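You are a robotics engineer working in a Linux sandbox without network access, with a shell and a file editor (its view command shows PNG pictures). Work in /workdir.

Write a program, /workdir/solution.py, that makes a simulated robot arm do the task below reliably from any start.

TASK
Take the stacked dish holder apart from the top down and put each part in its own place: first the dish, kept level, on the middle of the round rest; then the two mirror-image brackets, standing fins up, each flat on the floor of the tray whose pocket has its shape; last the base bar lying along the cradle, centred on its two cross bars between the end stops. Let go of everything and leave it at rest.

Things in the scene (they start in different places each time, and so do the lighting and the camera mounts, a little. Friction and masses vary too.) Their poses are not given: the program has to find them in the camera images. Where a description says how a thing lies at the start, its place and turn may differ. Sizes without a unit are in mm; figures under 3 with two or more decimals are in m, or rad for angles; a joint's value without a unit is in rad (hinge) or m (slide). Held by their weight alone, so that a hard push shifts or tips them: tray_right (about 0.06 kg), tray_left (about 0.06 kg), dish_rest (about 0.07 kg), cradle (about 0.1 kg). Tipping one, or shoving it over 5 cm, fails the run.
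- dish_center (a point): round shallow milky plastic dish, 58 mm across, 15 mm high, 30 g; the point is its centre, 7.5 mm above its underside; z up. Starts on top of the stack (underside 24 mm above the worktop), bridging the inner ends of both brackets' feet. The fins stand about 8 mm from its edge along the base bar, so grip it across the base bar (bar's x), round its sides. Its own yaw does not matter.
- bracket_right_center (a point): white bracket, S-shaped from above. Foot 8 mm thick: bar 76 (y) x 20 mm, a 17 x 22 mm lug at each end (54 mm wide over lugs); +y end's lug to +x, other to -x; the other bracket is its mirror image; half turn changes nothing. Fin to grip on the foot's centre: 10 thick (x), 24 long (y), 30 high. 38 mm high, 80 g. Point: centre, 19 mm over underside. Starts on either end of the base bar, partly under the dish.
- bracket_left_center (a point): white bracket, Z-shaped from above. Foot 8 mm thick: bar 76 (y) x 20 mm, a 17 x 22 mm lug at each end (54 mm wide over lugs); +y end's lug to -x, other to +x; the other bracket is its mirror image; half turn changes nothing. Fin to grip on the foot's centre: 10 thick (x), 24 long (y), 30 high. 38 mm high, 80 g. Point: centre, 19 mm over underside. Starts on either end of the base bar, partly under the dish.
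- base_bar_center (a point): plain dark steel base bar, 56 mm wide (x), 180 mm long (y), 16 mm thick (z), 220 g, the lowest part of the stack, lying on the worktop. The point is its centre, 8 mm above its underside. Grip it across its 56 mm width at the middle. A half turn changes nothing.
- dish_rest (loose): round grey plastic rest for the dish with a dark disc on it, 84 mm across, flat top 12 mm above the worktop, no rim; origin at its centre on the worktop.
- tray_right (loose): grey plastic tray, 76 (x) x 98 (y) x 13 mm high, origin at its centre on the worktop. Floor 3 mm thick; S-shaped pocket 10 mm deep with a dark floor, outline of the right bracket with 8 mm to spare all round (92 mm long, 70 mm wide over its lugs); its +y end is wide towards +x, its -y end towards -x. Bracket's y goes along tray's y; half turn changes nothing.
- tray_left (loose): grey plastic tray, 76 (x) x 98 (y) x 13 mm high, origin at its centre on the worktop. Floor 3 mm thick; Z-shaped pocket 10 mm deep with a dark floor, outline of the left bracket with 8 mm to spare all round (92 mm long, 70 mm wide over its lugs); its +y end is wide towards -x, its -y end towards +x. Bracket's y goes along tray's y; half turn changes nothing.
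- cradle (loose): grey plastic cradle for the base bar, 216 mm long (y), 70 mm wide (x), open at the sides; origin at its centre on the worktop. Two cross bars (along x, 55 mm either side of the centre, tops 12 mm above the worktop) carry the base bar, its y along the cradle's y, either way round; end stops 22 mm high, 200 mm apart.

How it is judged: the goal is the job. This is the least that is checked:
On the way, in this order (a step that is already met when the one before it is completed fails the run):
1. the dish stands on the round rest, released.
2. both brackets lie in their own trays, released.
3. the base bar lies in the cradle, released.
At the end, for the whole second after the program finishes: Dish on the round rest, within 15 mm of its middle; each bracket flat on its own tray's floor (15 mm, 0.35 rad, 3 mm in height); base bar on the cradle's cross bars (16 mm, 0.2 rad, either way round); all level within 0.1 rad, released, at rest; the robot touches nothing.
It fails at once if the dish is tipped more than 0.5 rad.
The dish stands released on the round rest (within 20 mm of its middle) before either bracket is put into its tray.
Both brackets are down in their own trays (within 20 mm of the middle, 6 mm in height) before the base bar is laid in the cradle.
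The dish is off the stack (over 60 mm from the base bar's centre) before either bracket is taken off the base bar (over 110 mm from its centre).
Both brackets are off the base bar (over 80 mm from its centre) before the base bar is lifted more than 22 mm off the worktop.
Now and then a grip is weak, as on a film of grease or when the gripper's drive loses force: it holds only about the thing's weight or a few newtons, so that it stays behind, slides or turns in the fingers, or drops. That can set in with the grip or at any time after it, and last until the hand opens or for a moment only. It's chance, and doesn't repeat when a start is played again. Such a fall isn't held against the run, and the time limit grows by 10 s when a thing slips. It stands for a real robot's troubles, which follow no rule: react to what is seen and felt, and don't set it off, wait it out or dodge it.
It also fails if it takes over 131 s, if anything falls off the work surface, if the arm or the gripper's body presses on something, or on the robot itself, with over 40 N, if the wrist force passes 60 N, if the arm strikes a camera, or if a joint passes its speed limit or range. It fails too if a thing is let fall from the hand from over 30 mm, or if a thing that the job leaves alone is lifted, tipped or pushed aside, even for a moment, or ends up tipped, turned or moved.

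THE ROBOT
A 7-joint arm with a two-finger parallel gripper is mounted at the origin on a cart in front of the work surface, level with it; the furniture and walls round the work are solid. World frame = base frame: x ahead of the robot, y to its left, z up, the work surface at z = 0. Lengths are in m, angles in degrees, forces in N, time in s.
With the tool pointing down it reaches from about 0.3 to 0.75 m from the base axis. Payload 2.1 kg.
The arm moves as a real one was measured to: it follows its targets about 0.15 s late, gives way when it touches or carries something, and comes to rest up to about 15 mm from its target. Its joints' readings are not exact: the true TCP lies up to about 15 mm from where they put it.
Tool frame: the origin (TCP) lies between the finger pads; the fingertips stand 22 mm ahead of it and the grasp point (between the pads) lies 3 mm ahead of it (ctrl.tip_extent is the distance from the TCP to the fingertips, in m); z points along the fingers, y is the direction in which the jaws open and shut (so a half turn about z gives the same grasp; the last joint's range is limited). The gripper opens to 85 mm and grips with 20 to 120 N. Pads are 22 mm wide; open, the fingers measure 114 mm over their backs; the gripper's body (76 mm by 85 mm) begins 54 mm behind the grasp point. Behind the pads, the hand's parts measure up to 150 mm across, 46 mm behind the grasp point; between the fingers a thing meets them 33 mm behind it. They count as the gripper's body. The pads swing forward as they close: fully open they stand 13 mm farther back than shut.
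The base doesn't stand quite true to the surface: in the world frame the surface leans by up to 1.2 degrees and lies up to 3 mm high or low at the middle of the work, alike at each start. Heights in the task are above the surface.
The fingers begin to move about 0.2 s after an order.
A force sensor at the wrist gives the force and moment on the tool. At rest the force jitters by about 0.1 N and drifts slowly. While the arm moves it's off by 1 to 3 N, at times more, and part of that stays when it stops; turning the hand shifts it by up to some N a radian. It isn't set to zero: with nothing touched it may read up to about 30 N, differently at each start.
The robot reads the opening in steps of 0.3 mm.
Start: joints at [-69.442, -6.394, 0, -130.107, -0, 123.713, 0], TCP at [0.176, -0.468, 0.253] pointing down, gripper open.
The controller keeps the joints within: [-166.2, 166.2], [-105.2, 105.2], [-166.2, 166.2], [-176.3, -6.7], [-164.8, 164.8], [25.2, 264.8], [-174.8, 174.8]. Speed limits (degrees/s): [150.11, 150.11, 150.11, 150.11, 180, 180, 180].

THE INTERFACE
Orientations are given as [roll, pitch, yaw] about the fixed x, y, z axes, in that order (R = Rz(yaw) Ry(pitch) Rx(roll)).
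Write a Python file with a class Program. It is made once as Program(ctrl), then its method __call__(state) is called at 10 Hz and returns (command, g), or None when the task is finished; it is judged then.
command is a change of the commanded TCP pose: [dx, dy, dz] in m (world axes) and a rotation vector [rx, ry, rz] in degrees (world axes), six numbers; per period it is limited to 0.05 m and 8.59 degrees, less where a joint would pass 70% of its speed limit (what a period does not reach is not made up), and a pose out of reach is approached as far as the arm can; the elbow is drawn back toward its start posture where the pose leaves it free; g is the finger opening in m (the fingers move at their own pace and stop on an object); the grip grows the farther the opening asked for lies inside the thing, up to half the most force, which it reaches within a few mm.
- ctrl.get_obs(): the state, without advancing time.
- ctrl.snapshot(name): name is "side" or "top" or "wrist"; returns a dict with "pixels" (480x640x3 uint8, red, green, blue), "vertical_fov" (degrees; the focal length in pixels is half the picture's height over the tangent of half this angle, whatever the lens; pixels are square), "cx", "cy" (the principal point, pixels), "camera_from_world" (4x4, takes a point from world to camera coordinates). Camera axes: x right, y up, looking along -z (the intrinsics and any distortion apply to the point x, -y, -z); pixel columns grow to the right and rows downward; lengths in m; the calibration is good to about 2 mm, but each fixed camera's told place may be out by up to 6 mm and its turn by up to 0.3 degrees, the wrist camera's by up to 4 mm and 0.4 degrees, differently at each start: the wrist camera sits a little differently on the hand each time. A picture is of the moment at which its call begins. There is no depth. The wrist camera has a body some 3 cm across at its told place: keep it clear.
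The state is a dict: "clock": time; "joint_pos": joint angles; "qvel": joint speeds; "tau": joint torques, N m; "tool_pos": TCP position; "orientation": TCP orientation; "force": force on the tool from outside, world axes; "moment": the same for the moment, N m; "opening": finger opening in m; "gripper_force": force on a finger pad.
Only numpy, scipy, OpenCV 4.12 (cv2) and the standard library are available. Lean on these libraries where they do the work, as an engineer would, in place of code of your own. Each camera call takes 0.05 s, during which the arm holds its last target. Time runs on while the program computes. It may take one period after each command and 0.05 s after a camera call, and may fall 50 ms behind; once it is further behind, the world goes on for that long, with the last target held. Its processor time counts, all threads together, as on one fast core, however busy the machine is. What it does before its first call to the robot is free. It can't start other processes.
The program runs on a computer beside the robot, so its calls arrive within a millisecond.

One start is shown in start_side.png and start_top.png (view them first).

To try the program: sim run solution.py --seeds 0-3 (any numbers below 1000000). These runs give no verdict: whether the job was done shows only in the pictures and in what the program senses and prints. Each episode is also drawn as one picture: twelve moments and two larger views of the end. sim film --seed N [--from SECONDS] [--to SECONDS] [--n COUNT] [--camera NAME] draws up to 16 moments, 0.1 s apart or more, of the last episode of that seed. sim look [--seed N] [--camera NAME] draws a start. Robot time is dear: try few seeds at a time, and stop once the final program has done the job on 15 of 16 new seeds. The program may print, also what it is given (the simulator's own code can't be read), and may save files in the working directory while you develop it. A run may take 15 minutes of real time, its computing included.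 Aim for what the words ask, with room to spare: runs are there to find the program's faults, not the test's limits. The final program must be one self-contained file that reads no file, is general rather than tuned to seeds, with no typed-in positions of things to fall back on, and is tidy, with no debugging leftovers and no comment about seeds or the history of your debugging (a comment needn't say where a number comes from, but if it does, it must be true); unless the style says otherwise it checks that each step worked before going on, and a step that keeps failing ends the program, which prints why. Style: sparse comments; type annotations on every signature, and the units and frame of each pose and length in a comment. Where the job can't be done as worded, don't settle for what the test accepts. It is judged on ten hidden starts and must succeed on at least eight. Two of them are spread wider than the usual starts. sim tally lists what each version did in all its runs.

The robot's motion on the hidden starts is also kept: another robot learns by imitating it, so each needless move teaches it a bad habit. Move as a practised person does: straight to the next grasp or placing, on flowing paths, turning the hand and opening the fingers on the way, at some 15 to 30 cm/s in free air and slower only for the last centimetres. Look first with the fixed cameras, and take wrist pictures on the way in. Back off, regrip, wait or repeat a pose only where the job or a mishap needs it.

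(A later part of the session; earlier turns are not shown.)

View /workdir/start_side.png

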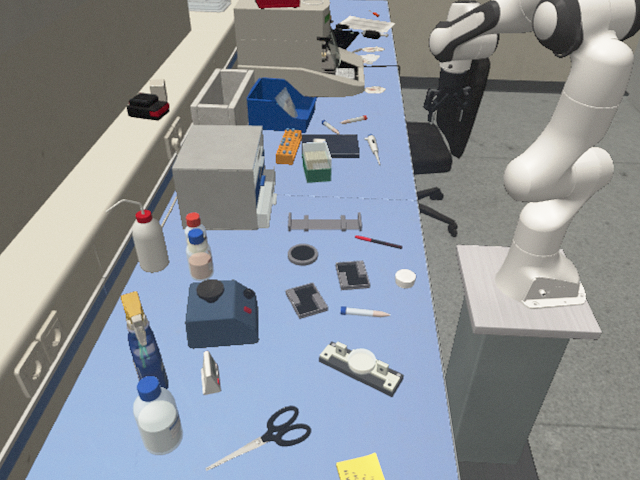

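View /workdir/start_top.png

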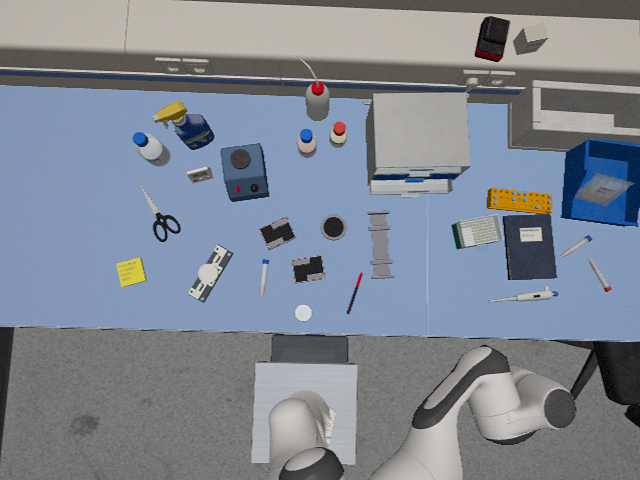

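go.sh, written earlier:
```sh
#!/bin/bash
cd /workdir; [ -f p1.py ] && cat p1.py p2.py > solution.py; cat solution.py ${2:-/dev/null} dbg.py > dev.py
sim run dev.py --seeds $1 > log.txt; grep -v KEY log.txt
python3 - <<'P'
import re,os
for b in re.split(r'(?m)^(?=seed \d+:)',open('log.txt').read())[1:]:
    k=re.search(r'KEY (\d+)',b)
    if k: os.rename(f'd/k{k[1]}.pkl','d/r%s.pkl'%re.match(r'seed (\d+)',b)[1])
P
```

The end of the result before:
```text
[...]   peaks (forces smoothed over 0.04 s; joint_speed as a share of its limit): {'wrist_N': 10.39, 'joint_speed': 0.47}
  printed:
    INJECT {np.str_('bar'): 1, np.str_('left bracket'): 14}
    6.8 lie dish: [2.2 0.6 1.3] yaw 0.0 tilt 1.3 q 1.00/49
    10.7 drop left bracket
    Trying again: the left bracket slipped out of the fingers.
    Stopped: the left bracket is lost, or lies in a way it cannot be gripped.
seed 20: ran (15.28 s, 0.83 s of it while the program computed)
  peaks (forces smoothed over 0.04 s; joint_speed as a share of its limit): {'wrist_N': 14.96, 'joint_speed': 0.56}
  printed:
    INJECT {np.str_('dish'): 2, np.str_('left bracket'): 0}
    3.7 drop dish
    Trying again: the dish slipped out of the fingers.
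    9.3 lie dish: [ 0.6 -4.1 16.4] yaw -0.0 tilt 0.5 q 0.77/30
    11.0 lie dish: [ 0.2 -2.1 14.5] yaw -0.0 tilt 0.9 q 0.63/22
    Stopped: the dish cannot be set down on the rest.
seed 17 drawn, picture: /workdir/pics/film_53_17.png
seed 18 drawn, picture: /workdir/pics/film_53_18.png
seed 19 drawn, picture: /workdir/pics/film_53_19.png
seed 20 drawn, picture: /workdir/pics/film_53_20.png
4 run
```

```bash
cd /workdir && cat p1.py
```

```bash
cd /workdir && cat p2.py
```

```bash
cd /workdir && cat go.sh inj.py dbg.py show.py ov.py util.py; ls; sim tally | tail -30
```

```text
"""Take the stacked dish holder apart and put each part in its own place.

Lengths are in m and angles in rad unless marked otherwise. A pose is a 4x4 matrix, in the world
frame as the joint readings give it unless marked otherwise. A thing's own frame has its origin in
the middle of its underside.
"""
from __future__ import annotations

from collections import Counter, deque
from dataclasses import dataclass, field
from typing import Any, Callable, Iterable, Iterator, NamedTuple

import cv2
import numpy as np
from scipy.optimize import least_squares
from scipy.spatial.transform import Rotation

Array = np.ndarray
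Command = tuple[Array, float]
Steps = Iterator[Command]
MM = 1e-3
DEG = np.pi / 180


class Failure(Exception):
    """The job cannot be carried on."""


class Mishap(Exception):
    """A part is not where it should be and has to be found and picked up again."""

    def __init__(self, part: Thing, reason: str) -> None:
        super().__init__(f"the {part.name} {reason}")
        self.part = part


# ---------------------------------------------------------------- geometry

def make_pose(position: Iterable[float] = (0, 0, 0), rotvec: Iterable[float] = (0, 0, 0)) -> Array:
    pose = np.eye(4)
    pose[:3, :3] = Rotation.from_rotvec(rotvec).as_matrix()
    pose[:3, 3] = position
    return pose


def transform(pose: Array, points: Array) -> Array:
    return points @ pose[:3, :3].T + pose[:3, 3]


def yaw_of(pose: Array) -> float:
    return float(np.arctan2(pose[1, 0], pose[0, 0]))


def tilt_of(pose: Array) -> float:
    return float(np.arccos(np.clip(abs(pose[2, 2]), 0, 1)))


def wrap(angle: float, period: float = 2 * np.pi) -> float:
    return (angle + period / 2) % period - period / 2


def rectangle(x0: float, x1: float, y0: float, y1: float) -> Array:
    """Anticlockwise outline in m from limits in mm."""
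    return np.array([[x0, y0], [x1, y0], [x1, y1], [x0, y1]]) * MM


def circle(radius: float, x: float = 0, y: float = 0) -> Array:
    """Anticlockwise outline in m from sizes in mm."""
    angles = np.linspace(0, 2 * np.pi, int(1.5 * radius) + 4, endpoint=False)
    return (radius * np.c_[np.cos(angles), np.sin(angles)] + [x, y]) * MM


def s_outline(bar_x: float, end_y: float, lug_x: float, lug_y: float, hand: int) -> Array:
    """Anticlockwise S (hand 1) or Z (hand -1) outline in m from half sizes in mm."""
    half = np.array([[bar_x, lug_y], [lug_x, lug_y], [lug_x, end_y], [-bar_x, end_y]])
    return (np.vstack([half, -half]) * [hand, 1])[::hand] * MM


def prism(outline: Array, z0: float, z1: float) -> Array:
    """Corners in m of an outline drawn up from z0 to z1 mm."""
    return np.vstack([np.c_[outline, np.full(len(outline), z * MM)] for z in (z0, z1)])


# ---------------------------------------------------------------- shapes

# Kinds of edge, and how blueness and lightness rise outward across each.
SILHOUETTE, LIGHT, DARK, STEEL = range(4)
EDGE_WEIGHTS = np.float32([[1, 0], [0, -1], [0, 1], [0.5, 0.7]])


def edge_samples(outline: Array, z0: float, z1: float, kind: int) -> Array:
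    """Rows of x, y, bottom z, top z (m, thing's frame), outward normal x, y, and kind."""
    rows = []
    for a, b in zip(outline, np.roll(outline, -1, 0)):
        length = np.linalg.norm(b - a)
        count = max(1, int(length / (3.5 * MM)))
        normal = np.array([b[1] - a[1], a[0] - b[0]]) / length
        rows += [[*(a + (b - a) * (i + 0.5) / count), z0 * MM, z1 * MM, *normal, kind] for i in range(count)]
    return np.array(rows)


class Shape(NamedTuple):
    solids: list[Array]  # convex pieces, corners in the thing's frame
    edges: Array
    paint: list[tuple[Array, float]]  # plan view: outlines and their lightness against the worktop
    period: float  # turn about z that changes nothing; 0 for a round thing


def plain_shape(blocks: list[tuple[Array, float, float]], paint: list[tuple[Array, float]], period: float,
                marks: Iterable[Array] = ()) -> Shape:
    edges = [edge_samples(*block, SILHOUETTE) for block in blocks]
    return Shape([prism(*block) for block in blocks], np.vstack([*edges, *marks]), paint, period)


def bracket_shape(hand: int) -> Shape:
    foot = s_outline(10, 38, 27, 16, hand)
    lug = rectangle(10, 27, 16, 38) * [hand, 1]
    solids = [prism(outline, 0, 8) for outline in (rectangle(-10, 10, -38, 38), lug, -lug)]
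    holes = [edge_samples(circle(4, 19 * hand * end, 27 * end), 8, 8, DARK) for end in (1, -1)]
    fin = rectangle(-5, 5, -12, 12)
    edges = [edge_samples(foot, 8, 8, LIGHT), edge_samples(fin, 37.5, 37.5, LIGHT), *holes]
    return Shape(solids + [prism(fin, 8, 38)], np.vstack(edges), [(foot, 0.8)], np.pi)


def tray_shape(hand: int) -> Shape:
    body = rectangle(-38, 38, -49, 49)
    return plain_shape([(body, 0, 13)], [(body, 0), (s_outline(18, 46, 35, 8, hand), -1)], np.pi)


def cradle_shape() -> Shape:
    """Sizes as its rounded edges make it look."""
    blocks = [(rectangle(-25, 25, -101, 101), 0.7, 2.5)]
    blocks += [(rectangle(-34.8, 34.8, y - 6.5, y + 6.5), 0.7, 11.3) for y in (-55, 55)]
    blocks += [(rectangle(-34.8, 34.8, y - 3.5, y + 3.5), 0.7, 21.3) for y in (-104.5, 104.5)]
    return plain_shape(blocks, [(block[0], 0) for block in blocks], np.pi)


BAR = rectangle(-28, 28, -90, 90)
SHAPES = {
    "dish": Shape([prism(circle(29), 0, 15)], edge_samples(circle(30.4), 15, 15, LIGHT), [(circle(29), 0.8)], 0),
    "right bracket": bracket_shape(1),
    "left bracket": bracket_shape(-1),
    "bar": Shape([prism(BAR, 0, 16)], edge_samples(BAR, 0.6, 15.4, STEEL), [(BAR, -0.6)], np.pi),
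    "rest": plain_shape([(circle(42), 0, 12)], [(circle(42), 0), (circle(33), -1)], 0,
                        [edge_samples(circle(33), 12, 12, DARK)]),
    "right tray": tray_shape(1),
    "left tray": tray_shape(-1),
    "cradle": cradle_shape(),
}
# Where the parts lie in the stack, bottom first (m, bar's frame).
STACK = {"bar": (0, 0, 0), "right bracket": (0, 0.05, 0.016), "left bracket": (0, -0.05, 0.016),
         "dish": (0, 0, 0.024)}
STACK_PAINT = [(outline + STACK[name][:2], light) for name in STACK for outline, light in SHAPES[name].paint]


def spread(position: Iterable[float], turn: Iterable[float]) -> Array:
    """Pose covariance from deviations along (mm) and about (degrees) three axes."""
    return np.diag(np.r_[np.multiply(position, MM), np.multiply(turn, DEG)] ** 2)


@dataclass(eq=False)
class Thing:
    name: str
    pose: Array
    cov: Array  # of its position and its turn about its own origin, world axes
    seen_from: Array | None = None  # tool pose at its last sighting by the wrist camera
    shape: Shape = field(init=False)

    def __post_init__(self) -> None:
        self.shape = SHAPES[self.name]

    @property
    def position(self) -> Array:
        return self.pose[:3, 3]


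def tip_reach(opening: float) -> float:
    """Fingertips ahead of the TCP: the pads swing back on 57 mm links as they open."""
    return float(np.sqrt(0.057 ** 2 - (opening / 2 - 0.005) ** 2)) - 0.035


def hand_solids(opening: float) -> list[Array]:
    """Convex pieces (m, tool frame) that cover the hand as the wrist camera sees it."""
    gap, tip = opening / 2 / MM, tip_reach(opening) / MM
    pad = prism(rectangle(-9, 14, gap - 3, gap + 9), tip - 40, tip - 1)
    back = prism(rectangle(-7, 9, gap, gap + 17), tip - 45, tip - 14)
    link = np.vstack([prism(rectangle(-11, 17, gap - 3, gap + 27), tip - 52, tip - 40),
                      prism(rectangle(-17, 22, 10, 62), -75, -58)])
    finger = [pad, back, link]
    return finger + [solid * [1, -1, 1] for solid in finger] + [prism(rectangle(-19, 19, -40, 40), -80, -61)]


# ---------------------------------------------------------------- vision

class Picture:
    def __init__(self, shot: dict[str, Any]) -> None:
        self.pixels = shot["pixels"]
        self.view = np.array(shot["camera_from_world"])
        self.focal = len(self.pixels) / 2 / np.tan(shot["vertical_fov"] * DEG / 2)
        self.centre = np.array([shot["cx"], shot["cy"]])
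        self.hand = np.zeros(self.pixels.shape[:2], np.uint8)  # where the gripper hides the scene

    def project(self, points: Array) -> Array:
        """Pixels (column, row) of world points."""
        local = transform(self.view, points)
        return self.centre + self.focal * local[..., :2] * [1, -1] / np.maximum(-local[..., 2:], 0.01)


def sample(image: Array, pixels: Array, border: float = 0) -> Array:
    """Bilinear lookup at a 2D array of (column, row) pairs."""
    return cv2.remap(image, pixels.astype(np.float32), None, cv2.INTER_LINEAR, borderValue=border)


class Template(NamedTuple):
    yaw: float
    image: Array  # lightness and solidity
    support: Array


CELL = 3 * MM


def make_templates(paint: list[tuple[Array, float]], period: float) -> list[Template]:
    templates = []
    for yaw in np.arange(0, max(period, DEG), 7.5 * DEG):
        turn = make_pose(rotvec=(0, 0, yaw))[:2, :2]
        outlines = [outline @ turn.T for outline, _ in paint]
        size = 2 * np.ceil(np.abs(np.vstack(outlines)).max(0) / CELL + 4).astype(int) + 1
        fine = np.zeros((4 * size[1], 4 * size[0], 2), np.float32)
        for outline, (_, light) in zip(outlines, paint):
            corners = outline / CELL * 4 + (4 * size - 1) / 2
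            cv2.fillPoly(fine, [np.round(corners * 16).astype(np.int32)], (light, 1), shift=4)
        image = cv2.resize(fine, tuple(size), interpolation=cv2.INTER_AREA)
        margin = cv2.getStructuringElement(cv2.MORPH_ELLIPSE, (7, 7))
        support = cv2.dilate((image[..., 1] > 0.3).astype(np.float32), margin)
        image[..., 1] = (image[..., 1] - 0.5) * support
        templates.append(Template(yaw, image, support))
    return templates


class PlanView:
    """A picture redrawn on the level plane at `height`, between two world (x, y) corners."""

    def __init__(self, picture: Picture, low: Array, high: Array, height: float) -> None:
        self.low = low
        x, y = np.meshgrid(np.arange(low[0], high[0], CELL), np.arange(low[1], high[1], CELL))
        pixels = picture.project(np.dstack([x, y, np.full_like(x, height)]))
        colour = sample(picture.pixels, pixels).astype(np.float32)
        blue = colour[..., 2] - colour[..., 0]
        worktop = np.median(colour[blue >= 0.6 * np.percentile(blue, 80)], axis=0)
        light = np.clip(1.5 * (colour.mean(2) / worktop.mean() - 1), -1, 1)
        solid = np.clip(1.5 * (1 - blue / (worktop[2] - worktop[0])), 0, 1) - 0.5
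        in_view = sample(picture.hand, pixels, 1) == 0
        self.features = np.dstack([light * in_view, solid * in_view]).astype(np.float32)

    def match(self, templates: list[Template], count: int = 1, lightness: bool = True) -> list[tuple[float, Array]]:
        """The best distinct matches: their score and pose on the plane z = 0."""
        features = self.features * np.float32([lightness, 1])
        energy = (features ** 2).sum(2)
        found = []
        for yaw, image, support in templates:
            norm = np.maximum(cv2.matchTemplate(energy, support, cv2.TM_CCORR), 0.2 * support.sum())
            scores = cv2.matchTemplate(features, image, cv2.TM_CCORR) / np.sqrt(norm * (image ** 2).sum())
            for _ in range(count):
                _, score, _, corner = cv2.minMaxLoc(scores)
                xy = self.low + (corner + np.array(support.shape[::-1]) // 2) * CELL
                found.append((score, make_pose((*xy, 0), (0, 0, yaw))))
                cv2.circle(scores, corner, 8, -1, -1)
        best: list[tuple[float, Array]] = []
        for score, pose in sorted(found, key=lambda match: -match[0]):
            if all(np.linalg.norm((pose - other)[:2, 3]) > 0.015
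                   or abs(wrap(yaw_of(pose) - yaw_of(other), np.pi)) > 20 * DEG for _, other in best):
                best.append((score, pose))
                if len(best) == count:
                    break
        return best


class Fit(NamedTuple):
    move: Array  # world transform that takes the things to where they are seen
    cov: Array
    quality: float  # share of the edges in view that were found
    hits: int  # their number

    @property
    def good(self) -> bool:
        return self.quality > 0.62 + 4 / (self.hits + 1)


class WristView(Picture):
    """A wrist picture in which poses are refined by fitting model edges."""

    HAND = 255
    MIN_SLOPE = 0.04
    EXPOSURE = 0.025  # s, allowed for as motion blur

    def __init__(self, shot: dict[str, Any], tool: Array, opening: float, mount_error: Array, twist: Array) -> None:
        """`mount_error` (m, tool frame) is how far things appear displaced through the camera's told pose.
        `twist` is the TCP's velocity and spin (m/s, rad/s, world axes)."""
        super().__init__(shot)
        self.tool, self.opening, self.twist = tool, opening, twist
        self.view = self.view @ make_pose(tool[:3, :3] @ mount_error)
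        self.eye = np.linalg.inv(self.view)[:3, 3]
        for solid in hand_solids(opening):
            self.fill(self.hand, transform(tool, solid), self.HAND)
        cv2.rectangle(self.hand, (0, 0), (self.hand.shape[1] - 1, self.hand.shape[0] - 1), self.HAND, 6)
        red, _, blue = (plane.astype(np.float32) for plane in cv2.split(self.pixels))
        blue -= red
        tint = max(np.percentile(blue[:300:8, ::8], 70), 15)
        shade = max(np.median(red[:300:8, ::8]), 20)
        self.layers = cv2.GaussianBlur(cv2.merge([blue / np.float32(tint), red / np.float32(shade)]), (0, 0), 0.8)

    def fill(self, image: Array, corners: Array, value: int) -> None:
        cv2.fillConvexPoly(image, cv2.convexHull(np.round(self.project(corners)).astype(np.int32)), value)

    def cover(self, placed: list[tuple[Shape, Array]]) -> Array:
        """Per pixel, the height (mm, plus 50) of the uppermost known solid; 0 on the bare worktop."""
        solids = [transform(pose, solid) for shape, pose in placed for solid in shape.solids]
        image = np.zeros_like(self.hand)
        for solid in sorted(solids, key=lambda corners: corners[:, 2].max()):
            self.fill(image, solid, int(np.clip(solid[:, 2].max() / MM + 50, 1, self.HAND)))
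        return np.maximum(image, self.hand)

    def edges(self, placed: list[tuple[Shape, Array]], others: list[Thing]) -> tuple[Array, Array, Array]:
        """World points and tangents of the edges in view, and the layer weights of their outward slope."""
        cover = self.cover(placed + [(other.shape, other.pose) for other in others])
        points, tangents, kinds, tops = [], [], [], []
        for shape, pose in placed:
            rows = shape.edges
            eye = transform(np.linalg.inv(pose), self.eye)
            facing = ((eye[:2] - rows[:, :2]) * rows[:, 4:6]).sum(1) > 0
            points.append(transform(pose, np.c_[rows[:, :2], np.where(facing, rows[:, 2], rows[:, 3])]))
            tangents.append(np.c_[-rows[:, 5], rows[:, 4]] @ pose[:3, :2].T)
            kinds.append(rows[:, 6].astype(int))
            tops.append(np.maximum(points[-1][:, 2], transform(pose, shape.solids[0])[:, 2].max()) / MM + 54)
        points, tangents, kinds, tops = map(np.concatenate, (points, tangents, kinds, tops))
        pixels, normals = self.normals(points, tangents)
        inside, outside = sample(cover, np.stack([pixels - 3 * normals, pixels + 3 * normals]), self.HAND)
        clear = np.where(kinds == SILHOUETTE, (outside == 0) & (inside <= tops + 25),
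                         np.maximum(inside, outside) <= tops + 4)
        return points[clear], tangents[clear], EDGE_WEIGHTS[kinds[clear]]

    def normals(self, points: Array, tangents: Array) -> tuple[Array, Array]:
        pixels = self.project(points)
        along = self.project(points + MM * tangents) - pixels
        return pixels, along[:, ::-1] * [-1, 1] / (np.linalg.norm(along, axis=1, keepdims=True) + 1e-9)

    def slopes(self, points: Array, normals: Array) -> Array:
        """Pixels along each normal per m of world x, y and z."""
        pixels = self.project(points)
        return np.stack([((self.project(points + step) - pixels) * normals).sum(1) for step in np.eye(3) * 1e-5], 1) / 1e-5

    def pad_offset(self) -> Array:
        """How far (m, tool frame) the open fingertips appear from where they are."""
        gap, tip = self.opening / 2 + 0.3 * MM, tip_reach(self.opening)
        # Points and tangents on each tip's inner edge and on its edge towards the camera.
        inner = [(x * MM, side * gap, tip, -side, 0, 0) for side in (1, -1) for x in range(-2, 6)]
        near = [(-7.4 * MM, side * (gap + y * MM), tip, 0, 1, 0) for side in (1, -1) for y in (2, 2.7, 3.4, 4)]
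        rows = np.array(inner + near)
        offset = np.zeros(3)
        for radius in (14, 7, 4):
            points = transform(self.tool, rows[:, :3] + offset)
            pixels, normals = self.normals(points, rows[:, 3:] @ self.tool[:3, :3].T)
            misses, found = self.search(pixels, normals, EDGE_WEIGHTS[[DARK] * len(rows)], radius,
                                        np.zeros(len(rows)), masked=False)
            if found.mean() < 0.7:
                return np.zeros(3)
            slopes = (self.slopes(points, normals) @ self.tool[:3, :3] * MM)[found]
            offset += least_squares(lambda x: slopes @ x - misses[found], np.zeros(3), loss="soft_l1").x * MM
        return np.clip(offset, -6 * MM, 6 * MM)

    def best_shift(self, points: Array, tangents: Array, weights: Array, reach: float) -> Array:
        """The level world shift, up to `reach`, that lays the edges best on the picture."""
        steps = np.arange(-reach, reach + MM, 2 * MM)
        shifts = np.stack(np.meshgrid(steps, steps, [0]), -1).reshape(-1, 3)
        pixels, normals = self.normals(points, tangents)
        middle = points.mean(0)
        moved = pixels + (self.project(middle + shifts) - self.project(middle))[:, None]
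        rise = sample(self.layers, moved + 5 * normals) - sample(self.layers, moved - 5 * normals)
        scores = np.clip((rise * weights).sum(2), -0.1, 0.5) * (sample(self.hand, moved, self.HAND) == 0)
        grid = cv2.GaussianBlur(scores.sum(1).reshape(len(steps), -1), (0, 0), 1)
        return shifts[grid.argmax()]

    def fit(self, things: list[Thing], others: list[Thing], cov: Array, held: bool = False) -> Fit:
        """Fit `things` as one rigid body; `cov` is the prior covariance of the first one's pose."""
        prior = np.linalg.inv(cov)
        origin = things[0].position
        reach = min(3 * np.sqrt(cov[[0, 1], [0, 1]].max()), 0.03)
        change = np.zeros(6)

        def move() -> Array:
            return make_pose(origin + change[:3], change[3:]) @ make_pose(-origin)

        for radius in [0] * bool(reach > 0.007) + [11, 8, 5, 4, 4]:
            if radius in (0, 11, 5):
                points, tangents, weights = self.edges([(t.shape, move() @ t.pose) for t in things], others)
                if len(points) < (30 if reach > 0.012 else 16):
                    return Fit(np.eye(4), cov, 0.0, 0)
                back = np.linalg.inv(move())
                points, tangents = transform(back, points), tangents @ back[:3, :3].T
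            if radius == 0:
                change[:3] = self.best_shift(points, tangents, weights, reach)
                continue
            moved = transform(move(), points)
            pixels, normals = self.normals(moved, tangents @ move()[:3, :3].T)
            slope = self.slopes(moved, normals)
            flow = self.twist[:3] + np.cross(self.twist[3:], moved - self.tool[:3, 3])
            blur = np.abs((slope * flow).sum(1)) * (0 if held else self.EXPOSURE)  # pixels
            misses, found = self.search(pixels, normals, weights, radius, blur)
            jacobian = np.c_[slope, np.cross(moved - origin - change[:3], slope)]
            step = np.zeros(6)
            for scale in (radius, radius / 2, radius / 5):
                outlying = (misses - jacobian @ step) / (scale + 0.15 * blur)
                trust = found / (1 + outlying ** 2) ** 2 / (1.5 + 0.4 * blur) ** 2
                information = (jacobian.T * trust) @ jacobian + prior
                step = np.linalg.solve(information, (jacobian.T * trust) @ misses - prior @ change)
            change += step
        hits = found & (np.abs(misses - jacobian @ step) < 1.2 + 0.12 * blur)
        return Fit(move(), np.linalg.inv(information), float(hits.mean()), int(hits.sum()))

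    def search(self, pixels: Array, normals: Array, weights: Array, radius: int, blur: Array,
               masked: bool = True) -> tuple[Array, Array]:
        """Distance (pixels) along each normal to the steepest edge, and whether there is one."""
        offsets, taps = np.arange(-radius, radius + 1.0), np.arange(-9, 10.0)
        rays = pixels[:, None] + np.arange(-radius - 9, radius + 10)[:, None] * normals[:, None]
        profile = (sample(self.layers, rays) * weights[:, None]).sum(2)
        width = np.hypot(0.7, np.minimum(blur / 3, 4))[:, None]
        kernel = taps * np.exp(-(taps / width) ** 2 / 2)
        kernel /= np.abs(kernel).sum(1, keepdims=True)
        slope = np.einsum("nij,nj->ni", np.lib.stride_tricks.sliding_window_view(profile, len(taps), 1), kernel)
        if masked:
            slope *= sample(self.hand, rays[:, 9:-9], self.HAND) == 0
        peak = (slope * (1 - 0.4 * (offsets / radius) ** 2))[:, 1:-1].argmax(1) + 1
        before, top, after = (slope[np.arange(len(peak)), peak + i] for i in (-1, 0, 1))
        between = np.clip((after - before) / np.maximum(2 * (2 * top - before - after), 1e-6), -1, 1)
        return offsets[peak] + between, top > self.MIN_SLOPE
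```

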